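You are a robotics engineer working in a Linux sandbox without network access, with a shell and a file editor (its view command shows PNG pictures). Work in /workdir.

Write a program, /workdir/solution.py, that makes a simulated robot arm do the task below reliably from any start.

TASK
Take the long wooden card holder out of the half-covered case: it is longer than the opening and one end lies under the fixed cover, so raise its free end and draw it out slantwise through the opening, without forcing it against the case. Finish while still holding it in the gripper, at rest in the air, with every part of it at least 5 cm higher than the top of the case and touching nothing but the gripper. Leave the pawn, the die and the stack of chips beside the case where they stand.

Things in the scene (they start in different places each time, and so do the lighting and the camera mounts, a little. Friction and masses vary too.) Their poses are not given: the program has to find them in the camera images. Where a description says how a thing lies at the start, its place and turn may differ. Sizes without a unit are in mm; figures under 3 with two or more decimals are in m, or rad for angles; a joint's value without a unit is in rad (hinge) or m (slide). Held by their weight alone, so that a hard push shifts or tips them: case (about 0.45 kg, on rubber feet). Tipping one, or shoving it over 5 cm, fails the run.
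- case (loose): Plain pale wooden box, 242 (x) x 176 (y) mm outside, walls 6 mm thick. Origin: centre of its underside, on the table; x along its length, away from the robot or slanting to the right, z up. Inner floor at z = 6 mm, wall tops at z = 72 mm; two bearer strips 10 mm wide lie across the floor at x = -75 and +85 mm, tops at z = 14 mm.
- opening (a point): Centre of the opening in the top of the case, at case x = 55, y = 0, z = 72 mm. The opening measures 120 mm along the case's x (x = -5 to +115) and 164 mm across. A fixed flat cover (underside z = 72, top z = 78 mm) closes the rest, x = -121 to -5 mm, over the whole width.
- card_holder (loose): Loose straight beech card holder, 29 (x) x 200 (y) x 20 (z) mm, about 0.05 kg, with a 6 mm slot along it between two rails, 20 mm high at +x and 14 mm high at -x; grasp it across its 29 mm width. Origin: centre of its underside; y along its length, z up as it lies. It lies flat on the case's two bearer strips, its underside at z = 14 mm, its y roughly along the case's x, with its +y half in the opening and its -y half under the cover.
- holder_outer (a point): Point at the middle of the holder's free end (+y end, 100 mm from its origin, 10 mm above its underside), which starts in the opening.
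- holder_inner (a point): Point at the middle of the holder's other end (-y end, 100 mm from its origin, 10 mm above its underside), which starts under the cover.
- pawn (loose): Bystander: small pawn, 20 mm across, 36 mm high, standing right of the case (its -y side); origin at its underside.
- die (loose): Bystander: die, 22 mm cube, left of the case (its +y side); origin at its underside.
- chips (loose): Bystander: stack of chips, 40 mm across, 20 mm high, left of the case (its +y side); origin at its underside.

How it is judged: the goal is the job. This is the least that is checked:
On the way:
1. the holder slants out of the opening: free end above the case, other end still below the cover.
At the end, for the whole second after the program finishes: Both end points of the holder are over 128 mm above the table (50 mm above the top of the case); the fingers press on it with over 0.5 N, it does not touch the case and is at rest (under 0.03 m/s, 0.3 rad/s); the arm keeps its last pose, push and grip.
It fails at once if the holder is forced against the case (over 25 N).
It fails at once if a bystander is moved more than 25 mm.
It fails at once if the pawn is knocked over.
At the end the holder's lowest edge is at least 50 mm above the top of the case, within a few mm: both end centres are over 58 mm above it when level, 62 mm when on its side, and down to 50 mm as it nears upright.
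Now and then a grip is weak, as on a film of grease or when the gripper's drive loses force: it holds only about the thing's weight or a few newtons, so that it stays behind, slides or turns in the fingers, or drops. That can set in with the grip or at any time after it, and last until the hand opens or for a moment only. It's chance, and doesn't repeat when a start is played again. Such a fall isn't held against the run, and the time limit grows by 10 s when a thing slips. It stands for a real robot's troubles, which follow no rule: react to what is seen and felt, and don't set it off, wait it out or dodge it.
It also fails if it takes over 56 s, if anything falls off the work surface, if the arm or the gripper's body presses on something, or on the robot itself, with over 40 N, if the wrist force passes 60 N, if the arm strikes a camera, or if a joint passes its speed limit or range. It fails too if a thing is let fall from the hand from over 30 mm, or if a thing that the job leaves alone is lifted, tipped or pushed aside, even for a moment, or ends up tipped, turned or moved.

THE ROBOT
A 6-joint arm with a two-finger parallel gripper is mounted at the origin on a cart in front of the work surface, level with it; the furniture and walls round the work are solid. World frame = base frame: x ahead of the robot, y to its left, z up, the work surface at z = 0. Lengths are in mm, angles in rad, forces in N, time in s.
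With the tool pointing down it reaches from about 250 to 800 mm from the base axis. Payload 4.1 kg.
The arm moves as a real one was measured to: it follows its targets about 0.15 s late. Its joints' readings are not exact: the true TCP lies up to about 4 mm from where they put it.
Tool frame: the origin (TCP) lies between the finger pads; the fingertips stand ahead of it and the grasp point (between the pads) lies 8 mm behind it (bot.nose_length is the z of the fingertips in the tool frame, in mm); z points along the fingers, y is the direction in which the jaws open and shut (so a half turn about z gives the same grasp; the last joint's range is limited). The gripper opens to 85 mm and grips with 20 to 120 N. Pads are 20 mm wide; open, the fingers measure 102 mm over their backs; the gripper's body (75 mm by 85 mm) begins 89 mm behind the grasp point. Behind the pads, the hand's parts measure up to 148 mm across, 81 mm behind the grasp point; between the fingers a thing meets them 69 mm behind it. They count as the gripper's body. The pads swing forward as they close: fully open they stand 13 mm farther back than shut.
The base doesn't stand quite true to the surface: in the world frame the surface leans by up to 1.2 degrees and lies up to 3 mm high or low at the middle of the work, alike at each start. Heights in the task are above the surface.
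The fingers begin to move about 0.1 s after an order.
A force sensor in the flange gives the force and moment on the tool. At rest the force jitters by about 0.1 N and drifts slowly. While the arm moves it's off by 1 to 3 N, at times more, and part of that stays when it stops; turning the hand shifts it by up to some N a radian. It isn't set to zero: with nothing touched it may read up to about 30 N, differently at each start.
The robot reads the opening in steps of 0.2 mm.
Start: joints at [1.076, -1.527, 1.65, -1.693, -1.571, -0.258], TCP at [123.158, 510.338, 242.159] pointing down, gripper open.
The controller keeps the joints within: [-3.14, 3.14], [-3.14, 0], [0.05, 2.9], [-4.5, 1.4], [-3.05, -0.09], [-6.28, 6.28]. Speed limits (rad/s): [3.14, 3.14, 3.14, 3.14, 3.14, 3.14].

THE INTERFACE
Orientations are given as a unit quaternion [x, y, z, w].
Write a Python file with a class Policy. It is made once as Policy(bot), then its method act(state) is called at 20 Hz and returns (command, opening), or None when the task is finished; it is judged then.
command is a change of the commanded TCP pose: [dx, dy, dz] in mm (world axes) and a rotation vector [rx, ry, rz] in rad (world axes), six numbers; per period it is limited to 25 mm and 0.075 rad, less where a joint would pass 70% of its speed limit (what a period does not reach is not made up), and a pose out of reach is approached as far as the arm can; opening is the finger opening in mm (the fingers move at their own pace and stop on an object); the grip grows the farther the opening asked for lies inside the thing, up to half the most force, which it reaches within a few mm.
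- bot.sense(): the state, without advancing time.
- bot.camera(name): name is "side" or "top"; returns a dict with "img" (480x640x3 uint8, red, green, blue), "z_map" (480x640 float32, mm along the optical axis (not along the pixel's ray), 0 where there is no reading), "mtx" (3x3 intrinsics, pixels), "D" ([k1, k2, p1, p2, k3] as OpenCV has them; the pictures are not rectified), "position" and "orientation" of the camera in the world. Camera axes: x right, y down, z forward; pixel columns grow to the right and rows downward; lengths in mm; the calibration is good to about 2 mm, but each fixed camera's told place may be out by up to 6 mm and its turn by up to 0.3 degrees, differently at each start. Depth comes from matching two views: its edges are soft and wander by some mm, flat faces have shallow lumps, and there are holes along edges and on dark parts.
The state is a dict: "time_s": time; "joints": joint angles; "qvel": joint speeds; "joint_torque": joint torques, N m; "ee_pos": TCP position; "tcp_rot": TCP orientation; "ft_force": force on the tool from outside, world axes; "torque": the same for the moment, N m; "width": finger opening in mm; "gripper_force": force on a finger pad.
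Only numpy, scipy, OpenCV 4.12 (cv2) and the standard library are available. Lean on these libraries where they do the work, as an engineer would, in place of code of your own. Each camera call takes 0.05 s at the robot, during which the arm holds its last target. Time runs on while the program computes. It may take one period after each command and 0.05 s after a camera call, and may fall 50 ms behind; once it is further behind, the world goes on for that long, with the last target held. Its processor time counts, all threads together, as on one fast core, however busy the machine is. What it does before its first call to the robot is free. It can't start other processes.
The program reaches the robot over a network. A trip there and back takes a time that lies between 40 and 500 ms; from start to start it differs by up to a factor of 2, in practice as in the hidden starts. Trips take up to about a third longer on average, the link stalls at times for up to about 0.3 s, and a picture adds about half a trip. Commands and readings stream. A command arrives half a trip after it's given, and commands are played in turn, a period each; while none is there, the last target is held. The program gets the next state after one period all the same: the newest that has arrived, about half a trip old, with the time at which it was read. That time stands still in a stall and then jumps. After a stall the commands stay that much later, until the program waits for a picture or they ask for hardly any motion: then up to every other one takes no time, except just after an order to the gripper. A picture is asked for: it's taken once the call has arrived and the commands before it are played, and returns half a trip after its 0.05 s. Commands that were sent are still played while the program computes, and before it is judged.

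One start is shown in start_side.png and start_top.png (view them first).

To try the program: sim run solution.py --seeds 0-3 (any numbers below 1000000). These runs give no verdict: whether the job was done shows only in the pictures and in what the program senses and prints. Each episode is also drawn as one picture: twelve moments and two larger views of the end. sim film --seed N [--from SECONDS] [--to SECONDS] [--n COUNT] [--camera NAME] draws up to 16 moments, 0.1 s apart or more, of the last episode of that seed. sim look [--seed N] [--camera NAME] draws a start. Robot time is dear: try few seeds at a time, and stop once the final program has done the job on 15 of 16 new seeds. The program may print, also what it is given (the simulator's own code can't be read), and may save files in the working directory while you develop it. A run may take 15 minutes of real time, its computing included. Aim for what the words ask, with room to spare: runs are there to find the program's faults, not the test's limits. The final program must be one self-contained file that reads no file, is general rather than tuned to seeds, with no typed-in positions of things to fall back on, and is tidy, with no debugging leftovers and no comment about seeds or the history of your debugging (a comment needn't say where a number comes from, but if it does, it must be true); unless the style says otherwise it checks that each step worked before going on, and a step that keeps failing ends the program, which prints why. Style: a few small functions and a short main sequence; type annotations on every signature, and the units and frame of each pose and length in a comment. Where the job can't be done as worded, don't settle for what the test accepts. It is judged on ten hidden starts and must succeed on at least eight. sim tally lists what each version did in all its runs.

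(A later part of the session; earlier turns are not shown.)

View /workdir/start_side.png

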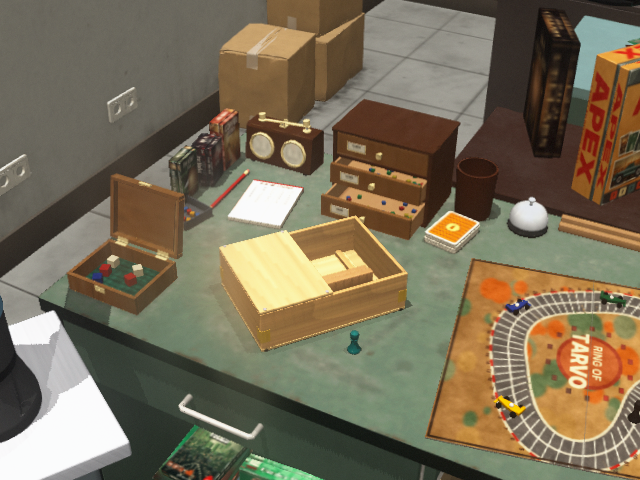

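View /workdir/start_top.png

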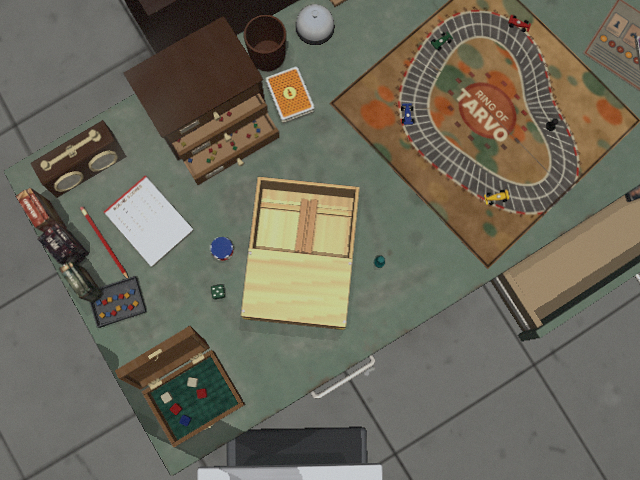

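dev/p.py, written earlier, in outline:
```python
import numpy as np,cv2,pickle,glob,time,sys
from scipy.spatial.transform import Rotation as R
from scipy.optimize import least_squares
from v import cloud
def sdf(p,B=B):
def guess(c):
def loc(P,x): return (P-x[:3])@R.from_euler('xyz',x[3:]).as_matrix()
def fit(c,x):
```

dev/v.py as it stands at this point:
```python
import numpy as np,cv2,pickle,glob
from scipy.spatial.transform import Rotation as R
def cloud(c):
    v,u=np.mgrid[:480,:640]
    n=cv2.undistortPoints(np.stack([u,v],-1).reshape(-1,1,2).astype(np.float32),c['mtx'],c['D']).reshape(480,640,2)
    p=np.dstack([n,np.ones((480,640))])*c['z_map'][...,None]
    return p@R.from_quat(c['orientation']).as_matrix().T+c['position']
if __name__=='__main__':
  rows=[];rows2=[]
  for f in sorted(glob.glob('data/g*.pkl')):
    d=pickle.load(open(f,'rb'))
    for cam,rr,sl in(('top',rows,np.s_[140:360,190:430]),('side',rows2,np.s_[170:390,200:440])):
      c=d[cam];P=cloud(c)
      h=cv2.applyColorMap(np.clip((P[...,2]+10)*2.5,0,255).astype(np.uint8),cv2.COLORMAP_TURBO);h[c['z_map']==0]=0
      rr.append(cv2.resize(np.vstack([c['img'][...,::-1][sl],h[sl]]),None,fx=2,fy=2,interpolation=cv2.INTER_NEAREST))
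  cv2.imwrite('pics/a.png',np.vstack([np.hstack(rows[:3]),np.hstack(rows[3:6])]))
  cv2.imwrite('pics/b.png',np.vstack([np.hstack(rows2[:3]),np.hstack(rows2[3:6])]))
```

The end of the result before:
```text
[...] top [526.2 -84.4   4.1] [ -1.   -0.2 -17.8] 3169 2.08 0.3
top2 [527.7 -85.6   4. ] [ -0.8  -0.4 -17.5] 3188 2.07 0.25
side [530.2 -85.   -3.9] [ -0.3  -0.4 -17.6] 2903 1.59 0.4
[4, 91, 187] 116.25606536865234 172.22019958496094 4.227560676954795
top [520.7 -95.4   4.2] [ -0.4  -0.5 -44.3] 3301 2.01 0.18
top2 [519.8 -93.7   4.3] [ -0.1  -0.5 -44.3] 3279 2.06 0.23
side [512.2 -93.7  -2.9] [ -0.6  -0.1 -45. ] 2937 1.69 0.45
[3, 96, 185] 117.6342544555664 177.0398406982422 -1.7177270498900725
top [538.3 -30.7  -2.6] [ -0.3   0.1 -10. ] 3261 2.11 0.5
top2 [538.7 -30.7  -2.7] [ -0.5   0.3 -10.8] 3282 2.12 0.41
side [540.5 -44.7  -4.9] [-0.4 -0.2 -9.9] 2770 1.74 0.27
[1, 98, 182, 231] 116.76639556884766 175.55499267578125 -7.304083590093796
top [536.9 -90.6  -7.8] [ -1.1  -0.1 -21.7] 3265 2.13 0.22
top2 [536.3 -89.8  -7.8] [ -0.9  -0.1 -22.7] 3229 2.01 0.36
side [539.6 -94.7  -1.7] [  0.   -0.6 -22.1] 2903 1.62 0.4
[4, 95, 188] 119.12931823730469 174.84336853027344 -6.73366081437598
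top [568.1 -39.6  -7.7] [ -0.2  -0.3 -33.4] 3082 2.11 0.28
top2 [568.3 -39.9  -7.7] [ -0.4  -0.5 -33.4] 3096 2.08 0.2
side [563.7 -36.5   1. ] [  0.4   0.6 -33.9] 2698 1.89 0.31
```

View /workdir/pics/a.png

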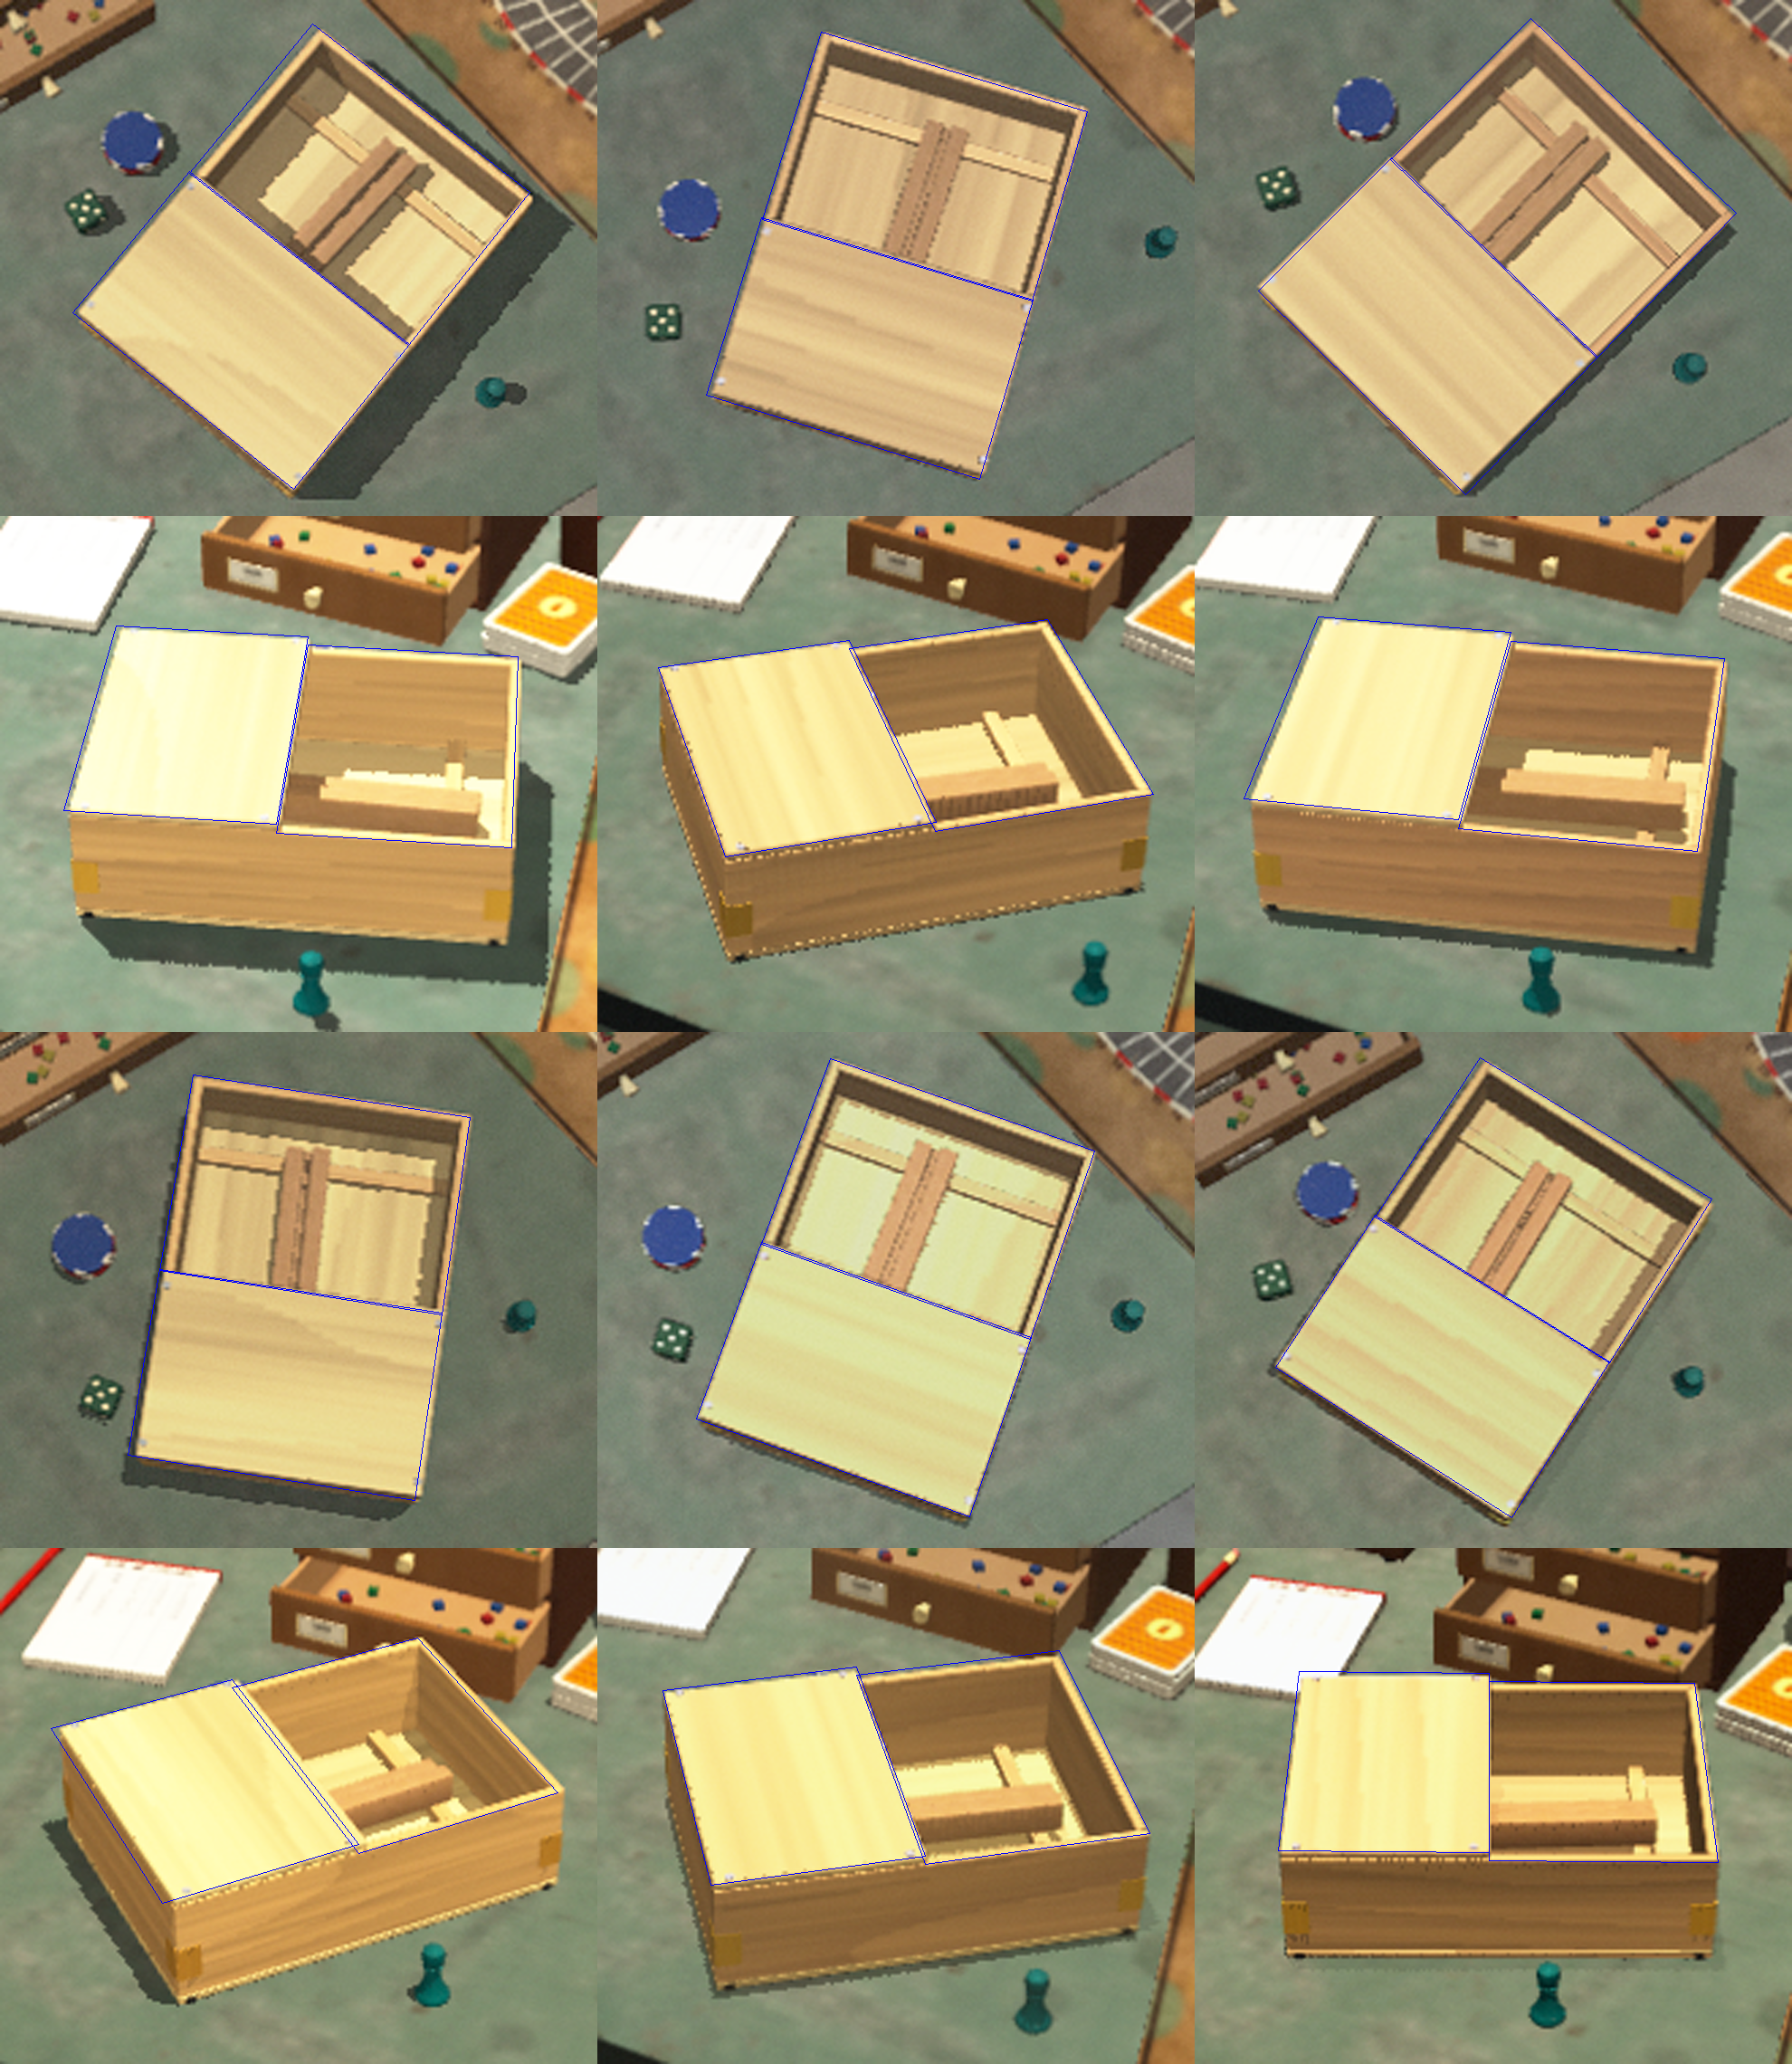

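```bash
cd /workdir; cat > dev/path.py <<'E'
import numpy as np,sys
sys.path.insert(0,'dev');from p import sdf,B
# waypoints: centre of holder x,z ; slope
def fromO(x,z,t):
    r=np.radians(t);return (x-100*np.cos(r)-10*np.sin(r),z-100*np.sin(r)+10*np.cos(r),t)
W=[fromO(*w) for w in[(100,20,0.5),(101,66,13.5),(105,76,16.6),(114,80.5,17.8),(135,91,21),(160,109,26.3),(190,137,35)]]
print(np.round(W,1))
W=np.array([(1,29,0),(1.5,52,13.5),(6.5,57,16.5),(15.5,59.5,17.8),(38,64.5,21),(66,73.5,26.5),(102,88,35)])
s=np.linspace(-100,100,401);e=np.linspace(-10,10,21)
O=np.vstack([np.c_[s,s*0+k] for k in(-10,10)]+[np.c_[e*0+k,e] for k in(-100,100)])
for i in range(len(W)-1):
  for f in(0,.25,.5,.75,1):
    x,z,t=W[i]*(1-f)+W[i+1]*f;r=np.radians(t)
    P=np.c_[x+O[:,0]*np.cos(r)-O[:,1]*np.sin(r),0*O[:,0],z+O[:,0]*np.sin(r)+O[:,1]*np.cos(r)]
    print(i,f,'floor %.1f wall %.1f cover %.1f'%(sdf(P,B[[0,6,7]]).min(),sdf(P,B[[2]]).min(),sdf(P,B[[5]]).min()),'minx %.0f'%P[:,0].min())
E
python3 dev/path.py
cat > solution.py <<'E'
"""Draw the long card holder slantwise out of the half-covered case and hold it up.

Lengths are in mm, forces in N, angles in rad unless marked. A pose is a 4x4 matrix.
Frames: world  - the robot's base frame;
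        case   - as in the task: x towards the open end, z up from the table;
        holder - origin in its middle, x along it towards the free (upper) end, y level;
        tool   - origin at the TCP, z along the fingers, y across the jaws.
"""
from collections.abc import Generator
from dataclasses import dataclass
from itertools import product
from typing import Any

import cv2
import numpy as np
from scipy.optimize import least_squares
from scipy.spatial import cKDTree
from scipy.spatial.transform import Rotation, Slerp

Array = np.ndarray
Command = tuple[Array, float]  # pose change (mm, rad, world axes), finger opening (mm)
Steps = Generator[Command, None, Any]

CAMERAS = ("top", "side")
PERIOD = 0.05  # s
ATTEMPTS = 4

# Solid boxes (x0, x1, y0, y1, z0, z1), mm, case frame.
CASE_BOXES = np.array([
    (-121, 121, -88, 88, 0, 6),                                 # floor
    (-121, -115, -88, 88, 0, 72), (115, 121, -88, 88, 0, 72),   # end walls
    (-121, 121, -88, -82, 0, 72), (-121, 121, 82, 88, 0, 72),   # side walls
    (-121, -5, -88, 88, 72, 78),                                # cover
    (-80, -70, -82, 82, 6, 14), (80, 90, -82, 82, 6, 14),       # bearers
    (-2000, 2000, -2000, 2000, -100, 0)], float)                # table
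CASE_HALF = np.array([121.0, 88.0])              # mm, case x and y
COVER_SIZE = np.array([116.0, 176.0])            # mm, case x and y
COVER_CENTRE = np.array([-63.0, 0.0, 78.0])      # mm, case frame, top face
COVER_EDGE, WALL_TOP = -5.0, 72.0                # mm, case x and case z
HALF_LENGTH, HALF_HEIGHT, HOLDER_WIDTH = 100.0, 10.0, 29.0  # mm

# The way out, as the holder's middle (x, z in mm, case frame) and its slope (degrees).
# It keeps about 8 mm from the cover and the end wall, and 5 mm from the bearers.
RAISE_PATH = [(1, 29, 0), (1.5, 52, 13.5), (6.5, 57, 16.5)]
DRAW_PATH = [(15.5, 59.5, 17.8), (38, 64.5, 21), (66, 73.5, 26.5), (102, 88, 35)]
GOAL_HEIGHT = 145.0    # mm, case z: least height accepted for the middle of either end
LIFT_HEIGHT = 165.0    # mm, case z: height aimed for
TRAVEL_HEIGHT = 240.0  # mm, world z of the TCP
OPEN = 66.0            # mm between the pads on the way down


class StepFailed(Exception):
    """A step did not have the result it should have had."""


# ---------------------------------------------------------------- geometry

def pose(position: Any, turn: Rotation = Rotation.identity()) -> Array:
    """Pose from a position (mm) and a rotation, in the frame these are given in."""
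    matrix = np.eye(4)
    matrix[:3, :3], matrix[:3, 3] = turn.as_matrix(), position
    return matrix


def apply(frame: Array, points: Array) -> Array:
    """Points (mm) given in `frame`, expressed in that frame's parent."""
    return points @ frame[:3, :3].T + frame[:3, 3]


def turn_of(frame: Array) -> Rotation:
    return Rotation.from_matrix(frame[..., :3, :3])


def raised(frame: Array, height: float) -> Array:
    """The pose moved `height` mm up its parent frame's z."""
    return pose((0, 0, height)) @ frame


def slanted(position: Any, slope: float, heading: float = 0.0) -> Array:
    """Pose at `position` (mm) whose x axis rises at `slope` towards `heading`."""
    return pose(position, Rotation.from_euler("yz", [-slope, heading]))


def ends(holder: Array) -> Array:
    """Middles of the inner and the free end (mm), in the frame of the holder's pose."""
    return apply(holder, np.array([[-HALF_LENGTH, 0, 0], [HALF_LENGTH, 0, 0]]))


def case_distance(points: Array) -> Array:
    """Signed distance (mm) of points in the case frame from the case and the table."""
    low, high = CASE_BOXES[:, 0::2], CASE_BOXES[:, 1::2]
    gap = np.maximum(low - points[:, None], points[:, None] - high)
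    return (np.linalg.norm(np.maximum(gap, 0), axis=2) + np.minimum(gap.max(2), 0)).min(1)


# ---------------------------------------------------------------- seeing

@dataclass
class View:
    points: Array  # 480x640x3, mm, world frame as this camera has it; NaN without a reading
    beech: Array   # 480x640, True where the colour could be the holder's
    eye: Array     # mm, world frame: the camera's place


@dataclass
class Scene:
    cases: dict[str, Array]  # the case's pose in the world frame as each camera has it
    clutter: cKDTree         # mm, case frame: what stood round the case at the start
    case: Array              # the case's pose in the world frame, for moving the arm


def take_view(bot: Any, name: str, count: int = 1) -> View:
    """Point cloud from one camera, its depth averaged over `count` pictures."""
    shots = [bot.camera(name) for _ in range(count)]
    shot = shots[-1]
    depth = np.mean([np.where(s["z_map"] > 0, s["z_map"], np.nan) for s in shots], axis=0)
    pixels = np.indices(depth.shape, np.float32)[::-1].reshape(2, -1).T.copy()
    rays = cv2.undistortPoints(pixels[:, None], shot["mtx"], shot["D"]).reshape(*depth.shape, 2)
    camera = pose(shot["position"], Rotation.from_quat(shot["orientation"]))
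    points = apply(camera, np.dstack([rays * depth[..., None], depth]))
    hsv = cv2.cvtColor(shot["img"], cv2.COLOR_RGB2HSV)
    return View(points, cv2.inRange(hsv, (6, 60, 50), (22, 190, 255)) > 0, camera[:3, 3])


def find_cover(view: View) -> Array:
    """Rough case pose (world frame) from the raised patch that has the cover's size."""
    height = view.points[..., 2]
    table = np.median(height[np.abs(height) < 25])
    level = (np.abs(height - table - COVER_CENTRE[2]) < 14).astype(np.uint8)
    level = cv2.morphologyEx(level, cv2.MORPH_CLOSE, np.ones((3, 3), np.uint8))
    level = cv2.morphologyEx(level, cv2.MORPH_OPEN, cv2.getStructuringElement(cv2.MORPH_ELLIPSE, (15, 15)))
    count, labels = cv2.connectedComponents(level)
    rects = [cv2.minAreaRect(view.points[(labels == i) & np.isfinite(height), :2].astype(np.float32))
             for i in range(1, count)]
    misfits = [np.abs(np.sort(size) - COVER_SIZE).sum() for _, size, _ in rects]
    if min(misfits, default=np.inf) > 45:
        raise StepFailed("the case's cover is not to be seen")
    centre, size, degrees = rects[int(np.argmin(misfits))]
    heading = np.radians(degrees + (90 if size[0] > size[1] else 0))
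    if np.dot([np.cos(heading), np.sin(heading)], centre) < 0:  # the open end is the far one
        heading += np.pi
    return slanted((*centre, table), 0, heading) @ pose((-COVER_CENTRE[0], 0, 0))


def fit_case(view: View, guess: Array) -> Array:
    """Case pose (world frame) that best fits the view's points on and round the case."""
    points = apply(np.linalg.inv(guess), view.points[::3, ::3].reshape(-1, 3))
    points = points[(np.abs(points - (0, 0, 40)) < (170, 140, 60)).all(1)]

    def shift(x: Array) -> Array:
        return pose(x[:3], Rotation.from_rotvec(x[3:] / 100))

    fit = least_squares(lambda x: case_distance(apply(shift(x), points)), np.zeros(6),
                        loss="cauchy", f_scale=3, ftol=1e-4)
    if np.median(np.abs(fit.fun)) > 4:
        raise StepFailed("what was found does not have the case's shape")
    return guess @ np.linalg.inv(shift(fit.x))


def survey(views: dict[str, View], before: Scene | None) -> Scene:
    """Locate the case. Each camera gets its own fit, which cancels its mounting error."""
    guess = before.cases["top"] if before else find_cover(views["top"])
    cases = {name: fit_case(view, guess) for name, view in views.items()}
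    both = np.array(list(cases.values()))
    case = pose(both[:, :3, 3].mean(0), turn_of(both).mean())
    if before:
        case[2, 3] = before.case[2, 3]
        moved = np.linalg.inv(cases["top"]) @ before.cases["top"]
        return Scene(cases, cKDTree(apply(moved, before.clutter.data)), case)
    points = np.vstack([apply(np.linalg.inv(cases[name]), view.points[::2, ::2].reshape(-1, 3))
                        for name, view in views.items()])
    beside = (np.abs(points[:, :2]) > CASE_HALF + 18).any(1) & (points[:, 2] > 9)
    return Scene(cases, cKDTree(points[beside & (np.linalg.norm(points, axis=1) < 600)]), case)


def holder_points(view: View, case: Array, clutter: cKDTree) -> Array:
    """Beech-coloured points that are neither case, table nor clutter (mm, case frame)."""
    to_case = np.linalg.inv(case)
    points = apply(to_case, view.points[view.beech])
    points = points[np.linalg.norm(points, axis=1) < 450]
    points = points[case_distance(points) > 10]
    points = points[np.isinf(clutter.query(points, distance_upper_bound=12)[0])]
    rays = points - apply(to_case, view.eye)
    return points + 8 * rays / np.linalg.norm(rays, axis=1, keepdims=True)  # surface to core


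def find_holder(views: dict[str, View], scene: Scene) -> Array:
    """The holder's pose (case frame), from the line that most of its points lie along."""
    points = np.vstack([holder_points(view, scene.cases[name], scene.clutter)
                        for name, view in views.items()])
    if len(points) < 100:
        raise StepFailed("the holder is not to be seen")
    crowd = cKDTree(points).query_ball_point(points, 10, return_length=True)
    points = points[crowd >= 0.25 * np.percentile(crowd, 75)]
    pairs = points[np.random.default_rng(0).integers(len(points), size=(150, 2))]

    def near(start: Array, direction: Array) -> Array:
        return np.linalg.norm(np.cross(points - start, direction), axis=1) < 18 * np.linalg.norm(direction)

    inliers = max((near(a, b - a) for a, b in pairs), key=np.sum)
    for _ in range(3):
        middle = points[inliers].mean(0)
        axis = np.linalg.svd(points[inliers] - middle, full_matrices=False)[2][0]
        inliers = near(middle, axis)
    axis *= np.sign(axis[2] + 0.3 * axis[0])  # only the lower, inner end can be hidden
    first, last = np.percentile((points[inliers] - middle) @ axis, [1, 99])
    if not 45 < last - first < 2 * HALF_LENGTH + 30:
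        raise StepFailed(f"what was taken for the holder is {last - first:.0f} mm long")
    centre = middle + axis * min(last + 1 - HALF_LENGTH, (first + last) / 2)
    return slanted(centre, np.arcsin(axis[2]), np.arctan2(axis[1], axis[0]))


def look_at_holder(bot: Any, scene: Scene) -> Array:
    """The holder's pose now (case frame), from fresh pictures."""
    return find_holder({name: take_view(bot, name) for name in CAMERAS}, scene)


# ---------------------------------------------------------------- moving

class Arm:
    """Turns motions into one command a period and keeps track of the commanded pose."""

    def __init__(self, bot: Any) -> None:
        self.bot = bot
        self.state = bot.sense()
        self.target = pose(self.state["ee_pos"], Rotation.from_quat(self.state["tcp_rot"]))  # world
        self.opening = OPEN  # mm

    def step(self, target: Array) -> Steps:
        """Command the TCP pose `target` (world frame) for one period."""
        turn = (turn_of(target) * turn_of(self.target).inv()).as_rotvec()
        change = np.r_[target[:3, 3] - self.target[:3, 3], turn]
        self.target = target
        yield change, self.opening

    def wait(self, seconds: float) -> Steps:
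        for _ in range(round(seconds / PERIOD)):
            yield from self.step(self.target)

    def settle(self) -> Steps:
        """Wait until the arm has caught up with its commands."""
        for _ in range(30):
            yield from self.step(self.target)
            behind = np.linalg.norm(self.state["ee_pos"] - self.target[:3, 3])
            if behind < 1.0 and np.abs(self.state["qvel"]).max() < 0.02:
                return

    def move(self, path: list[Array], speed: float, force_limit: float = np.inf) -> Steps:
        """Pass through TCP poses (world frame) at a mean `speed` (mm/s), then settle."""
        poses = np.array([self.target, *path])
        places, turns = poses[:, :3, 3], turn_of(poses)
        legs = np.hypot(np.linalg.norm(np.diff(places, axis=0), axis=1),
                        max(200, speed / 0.8) * (turns[1:] * turns[:-1].inv()).magnitude())
        marks = np.r_[0, np.cumsum(legs + 1e-3)]
        count = max(6, int(marks[-1] / speed / PERIOD))
        slerp, rest = Slerp(marks, turns), self.state["ft_force"].copy()
        for way in marks[-1] * (1 - np.cos(np.linspace(0, np.pi, count + 1)[1:])) / 2:
            yield from self.step(pose([np.interp(way, marks, p) for p in places.T], slerp(way)))
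            push = np.linalg.norm(self.state["ft_force"] - rest)
            if push > force_limit:
                raise StepFailed(f"met a resistance of {push:.0f} N")
        yield from self.settle()

    def set_fingers(self, opening: float) -> Steps:
        """Order an opening (mm) and wait until the fingers have moved and stopped."""
        self.opening, widths = opening, []
        yield from self.wait(0.5)
        while len(widths) < 5 or (np.ptp(widths[-4:]) > 0.3 and len(widths) < 50):
            yield from self.step(self.target)
            widths.append(self.state["width"])

    def check_grip(self) -> None:
        width, force = self.state["width"], self.state["gripper_force"]
        if not 12 < width < HOLDER_WIDTH + 7 or force < 15:
            raise StepFailed(f"no firm grip ({width:.0f} mm, {force:.0f} N)")


def pointing_down(case: Array, frame: Array, nose: float) -> Array:
    """TCP pose (world) with the fingertips at `frame` (case frame), pointing down its z."""
    tool = case @ frame @ pose((0, 0, nose), Rotation.from_euler("x", np.pi))
    if tool[:2, 0] @ tool[:2, 3] < -0.3 * np.linalg.norm(tool[:2, 3]):  # spare the last joint
        tool = tool @ pose((0, 0, 0), Rotation.from_euler("z", np.pi))
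    return tool


def overhead(tool: Array) -> Array:
    """The TCP pose (world frame) above `tool` at travelling height."""
    return raised(tool, max(0.0, TRAVEL_HEIGHT - tool[2, 3]))


def feel_height(arm: Arm, scene: Scene) -> Steps:
    """Touch the cover lightly, to put the case at the height at which the arm finds it."""
    cover = pointing_down(scene.case, pose(COVER_CENTRE), arm.bot.nose_length)
    arm.opening = HOLDER_WIDTH
    yield from arm.move([overhead(cover), raised(cover, 14)], 330)
    yield from arm.wait(0.2)
    rest = arm.state["ft_force"][2]
    while arm.state["ft_force"][2] - rest < 2.0:
        if arm.target[2, 3] < cover[2, 3] - 20:
            raise StepFailed("the cover is not where it was seen")
        yield from arm.step(raised(arm.target, -0.35))
    scene.case = raised(scene.case, arm.state["ee_pos"][2] - cover[2, 3])
    yield from arm.move([raised(arm.target, 25)], 100)


def choose_grasp(holder: Array, scene: Scene) -> Array:
    """Fingertip frame (case frame) near the holder's middle where the open hand has room."""
    # Sections of the open hand: height above the fingertips, half sizes in x and y, room wanted (mm).
    sections = [(0, 10, OPEN / 2 + 8, 6), (20, 10, OPEN / 2 + 9, 16), (40, 15, 48, 16), (55, 20, 55, 20),
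                (70, 20, 60, 16), (85, 20, 68, 16), (100, 20, 72, 16), (110, 38, 43, 16), (150, 38, 43, 16)]
    hand = np.array([(i * x, j * y, z, room) for z, x, y, room in sections
                     for i, j in product((-1, 0, 1), (-1, -0.7, 0, 0.7, 1))])
    slope, heading = np.arcsin(holder[2, 0]), np.arctan2(holder[1, 0], holder[0, 0])
    options = []
    for along, depth in product(range(-80, 81, 5), (HALF_HEIGHT + 1, HALF_HEIGHT - 2, HALF_HEIGHT - 5)):
        tips = slanted(apply(holder, np.array([along, 0, 0])), min(slope, 0.6), heading) @ pose((0, 0, -depth))
        points = apply(tips, hand[:, :3])
        clear = np.minimum(case_distance(points), scene.clutter.query(points, distance_upper_bound=30)[0])
        room = min(1.0, (clear / hand[:, 3]).min())
        options.append((room - abs(along) / 400 + depth / 50, room, tips))
    _, room, tips = max(options, key=lambda option: option[0])
    if room < 0.25:
        raise StepFailed("there is no room for the fingers beside the holder")
    return tips


def grasp(arm: Arm, scene: Scene, holder: Array) -> Steps:
    """Grip the holder (pose in the case frame) across its width."""
    tool = pointing_down(scene.case, choose_grasp(holder, scene), arm.bot.nose_length)
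    above = tool @ pose((0, 0, -95))
    arm.opening = OPEN
    far = np.linalg.norm(above[:2, 3] - arm.target[:2, 3]) > 200
    yield from arm.move([overhead(above), above] if far else [above], 330 if far else 150)
    yield from arm.move([tool], 70, force_limit=10)
    yield from arm.set_fingers(0)
    arm.check_grip()


def carry(arm: Arm, scene: Scene, holder: Array, path: list[Array], speed: float) -> Steps:
    """Take the held holder from its pose `holder` through `path` (all in the case frame)."""
    in_holder = np.linalg.inv(scene.case @ holder) @ arm.target
    yield from arm.move([scene.case @ goal @ in_holder for goal in path], speed, force_limit=10)
    arm.check_grip()


def check_followed(bot: Any, scene: Scene, planned: Array) -> None:
    """Make sure by sight that the holder is at the pose `planned` (case frame)."""
    seen = np.linalg.inv(planned) @ look_at_holder(bot, scene)
    along, _, across = ends(seen)[1] - (HALF_LENGTH, 0, 0)
    tilt = np.degrees(np.arcsin(seen[2, 0]))
    print(f"followed {along:.1f} {across:.1f} {tilt:.1f}")
    if abs(along) > 14 or abs(across) > 8 or abs(tilt) > 8:
        raise StepFailed(f"the holder has slipped ({along:.0f} mm along, {across:.0f} mm up, {tilt:.0f} degrees)")


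def draw_out(arm: Arm, scene: Scene, holder: Array) -> Steps:
    """Bring the held holder out from under the cover; returns its new pose (case frame).

    If that fails the holder is put down again, so that the fingers may open.
    """
    raise_path, draw_path = ([slanted((x, 0, z), np.radians(slope)) for x, z, slope in path]
                             for path in (RAISE_PATH, DRAW_PATH))
    if ends(holder)[1, 2] < WALL_TOP:
        lying = arm.target
        try:
            yield from carry(arm, scene, holder, raise_path, 40)
            holder = raise_path[-1]
            check_followed(arm.bot, scene, holder)
        except StepFailed:
            yield from arm.move([lying], 50, force_limit=15)
            raise
    else:  # it already leans on the end wall
        draw_path = [raised(holder, 7)] + [p for p in draw_path[:-1] if p[0, 3] > holder[0, 3] + 15] + draw_path[-1:]
    try:
        yield from carry(arm, scene, holder, draw_path, 50)
        check_followed(arm.bot, scene, draw_path[-1])
    except StepFailed:
        yield from arm.move([raised(arm.target, -6)], 30)
        raise
    return draw_path[-1]


def lift_clear(arm: Arm, scene: Scene, holder: Array) -> Steps:
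    """Lift the held holder (pose in the case frame) until it is seen high enough."""
    for _ in range(4):
        rise = max(0.0, LIFT_HEIGHT - ends(holder)[:, 2].min())
        yield from carry(arm, scene, holder, [raised(holder, rise)], 90)
        holder = look_at_holder(arm.bot, scene)
        yield from arm.wait(0.2)
        arm.check_grip()
        if ends(holder)[:, 2].min() > GOAL_HEIGHT:
            print(f"holder out: its ends are {ends(holder)[:, 2].round()} mm above the table")
            return
    raise StepFailed("the holder does not come up with the hand")


def let_go(arm: Arm, home: Array) -> Steps:
    """Open the fingers and get out of the cameras' way, to `home` (world frame)."""
    yield from arm.set_fingers(OPEN)
    back = arm.target @ pose((0, 0, -90))
    yield from arm.move([back, overhead(back)], 180)
    yield from arm.move([home], 350)


def run(arm: Arm) -> Steps:
    """The main sequence."""
    home, scene = arm.target, None
    for attempt in range(1, ATTEMPTS + 1):
        try:
            views = {name: take_view(arm.bot, name, 2) for name in CAMERAS}
            first, scene = scene is None, survey(views, scene)
            holder = find_holder(views, scene)
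            if first:
                yield from feel_height(arm, scene)
            yield from grasp(arm, scene, holder)
            inner = ends(holder)[0]
            if inner[0] < COVER_EDGE + 15 and inner[2] < WALL_TOP and (np.abs(inner[:2]) < CASE_HALF).all():
                holder = yield from draw_out(arm, scene, holder)
            yield from lift_clear(arm, scene, holder)
            return
        except StepFailed as why:
            print(f"attempt {attempt} failed: {why}")
            yield from let_go(arm, home)
    print(f"giving up after {ATTEMPTS} attempts")


class Policy:
    def __init__(self, bot: Any) -> None:
        self.arm = Arm(bot)
        self.steps = run(self.arm)

    def act(self, state: dict[str, Any]) -> Command | None:
        self.arm.state = state
        return next(self.steps, None)
E
cat > dev/off.py <<'E'
import sys,pickle,glob,time,numpy as np,cv2
sys.path[:0]=['.','dev'];import solution as S
from p import proj
np.set_printoptions(precision=1,suppress=True)
class Bot:
    def __init__(s,d):s.q={'top':[d['top'],d['top2']],'side':[d['side']]*2}
    def camera(s,n):return s.q[n].pop()
def draw(c,case,H,pts,w=240,h=200,k=2.5):
    o=proj(c,S.apply(case,np.array([[50,0,70.]])))[0].astype(int)-[w//2,h//2];o=np.maximum(o,0)
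    im=cv2.resize(c['img'][o[1]:o[1]+h,o[0]:o[0]+w,::-1],(int(w*k),int(h*k)),interpolation=cv2.INTER_CUBIC)
    f=lambda p:np.round((proj(c,S.apply(case,p))-o+.5)*k-.5).astype(np.int32)
    if len(pts):
        for u in f(pts): cv2.circle(im,tuple(map(int,u)),0,(0,0,255))
    if H is not None:
      for z in(-10,10):cv2.polylines(im,[f(S.apply(H,np.array([[-100,-14.5,z],[100,-14.5,z],[100,14.5,z],[-100,14.5,z]])))],True,(255,0,0))
    return im
if __name__=='__main__':
  T=[]
  for f in sorted(glob.glob('data/g*.pkl')):
    d=pickle.load(open(f,'rb'));b=Bot(d);t=time.process_time()
    V={n:S.take_view(b,n,2) for n in S.CAMERAS};t1=time.process_time();sc=S.survey(V,None);t2=time.process_time();H=S.find_holder(V,sc);t3=time.process_time();g=S.choose_grasp(H,sc)
    print(S.ends(H).ravel(),g[:3,3],np.diff([t,t1,t2,t3,time.process_time()]).round(2)*1000)
    for n in V: print('  ',n,S.ends(S.find_holder({n:V[n]},sc)).ravel())
    T.append(np.vstack([draw(d[n],sc.cases[n],H,S.holder_points(V[n],sc.cases[n],sc.clutter)) for n in V]))
  cv2.imwrite('pics/a.png',np.vstack([np.hstack(T[:3]),np.hstack(T[3:6])]))
E
OMP_NUM_THREADS=1 python3 dev/off.py
```

View /workdir/pics/a.png

```text
[[-1.000e-01  2.910e+01  5.000e-01]
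 [ 1.400e+00  5.240e+01  1.350e+01]
 [ 6.300e+00  5.700e+01  1.660e+01]
 [ 1.570e+01  5.950e+01  1.780e+01]
 [ 3.810e+01  6.450e+01  2.100e+01]
 [ 6.590e+01  7.370e+01  2.630e+01]
 [ 1.023e+02  8.780e+01  3.500e+01]]
0 0 floor 5.0 wall 14.0 cover 33.0 minx -99
0 0.25 floor 5.9 wall 13.5 cover 27.5 minx -99
0 0.5 floor 6.8 wall 13.3 cover 22.0 minx -99
0 0.75 floor 7.4 wall 13.4 cover 16.5 minx -99
0 1 floor 7.9 wall 13.9 cover 11.0 minx -98
1 0 floor 7.9 wall 13.9 cover 11.0 minx -98
1 0.25 floor 7.7 wall 12.9 cover 10.1 minx -97
1 0.5 floor 7.4 wall 11.8 cover 9.2 minx -95
1 0.75 floor 7.0 wall 10.9 cover 8.4 minx -94
1 1 floor 6.7 wall 10.5 cover 7.7 minx -92
2 0 floor 6.7 wall 10.5 cover 7.7 minx -92
2 0.25 floor 6.1 wall 9.1 cover 7.7 minx -90
2 0.5 floor 5.4 wall 8.3 cover 7.9 minx -88
2 0.75 floor 5.3 wall 8.1 cover 8.0 minx -85
2 1 floor 5.4 wall 8.5 cover 8.2 minx -83
3 0 floor 5.4 wall 8.5 cover 8.2 minx -83
3 0.25 floor 5.4 wall 9.3 cover 9.0 minx -77
3 0.5 floor 7.9 wall 9.9 cover 10.0 minx -71
3 0.75 floor 13.1 wall 10.3 cover 11.1 minx -65
3 1 floor 13.3 wall 10.6 cover 12.4 minx -59
4 0 floor 13.3 wall 10.6 cover 12.4 minx -59
4 0.25 floor 13.4 wall 11.8 cover 13.9 minx -51
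4 0.5 floor 13.6 wall 12.6 cover 15.7 minx -44
4 0.75 floor 13.7 wall 13.1 cover 17.9 minx -36
4 1 floor 13.9 wall 13.2 cover 20.3 minx -28
5 0 floor 13.9 wall 13.2 cover 20.3 minx -28
5 0.25 floor 14.4 wall 13.7 cover 23.8 minx -18
5 0.5 floor 15.0 wall 13.4 cover 28.0 minx -7
5 0.75 floor 15.7 wall 12.3 cover 32.8 minx 4
5 1 floor 16.5 wall 10.6 cover 38.3 minx 14
[-97.2  11.9  22.2 102.3  -2.5  19.5] [42.3  1.8 12.3] [120. 580. 250.  30.]
Traceback (most recent call last):
  File "/workdir/dev/off.py", line 23, in <module>
    for n in V: print('  ',n,S.ends(S.find_holder({n:V[n]},sc)).ravel())
                                    ~~~~~~~~~~~~~^^^^^^^^^^^^^
  File "/workdir/solution.py", line 208, in find_holder
    raise StepFailed(f"what was taken for the holder is {last - first:.0f} mm long")
solution.StepFailed: what was taken for the holder is 455 mm long
```

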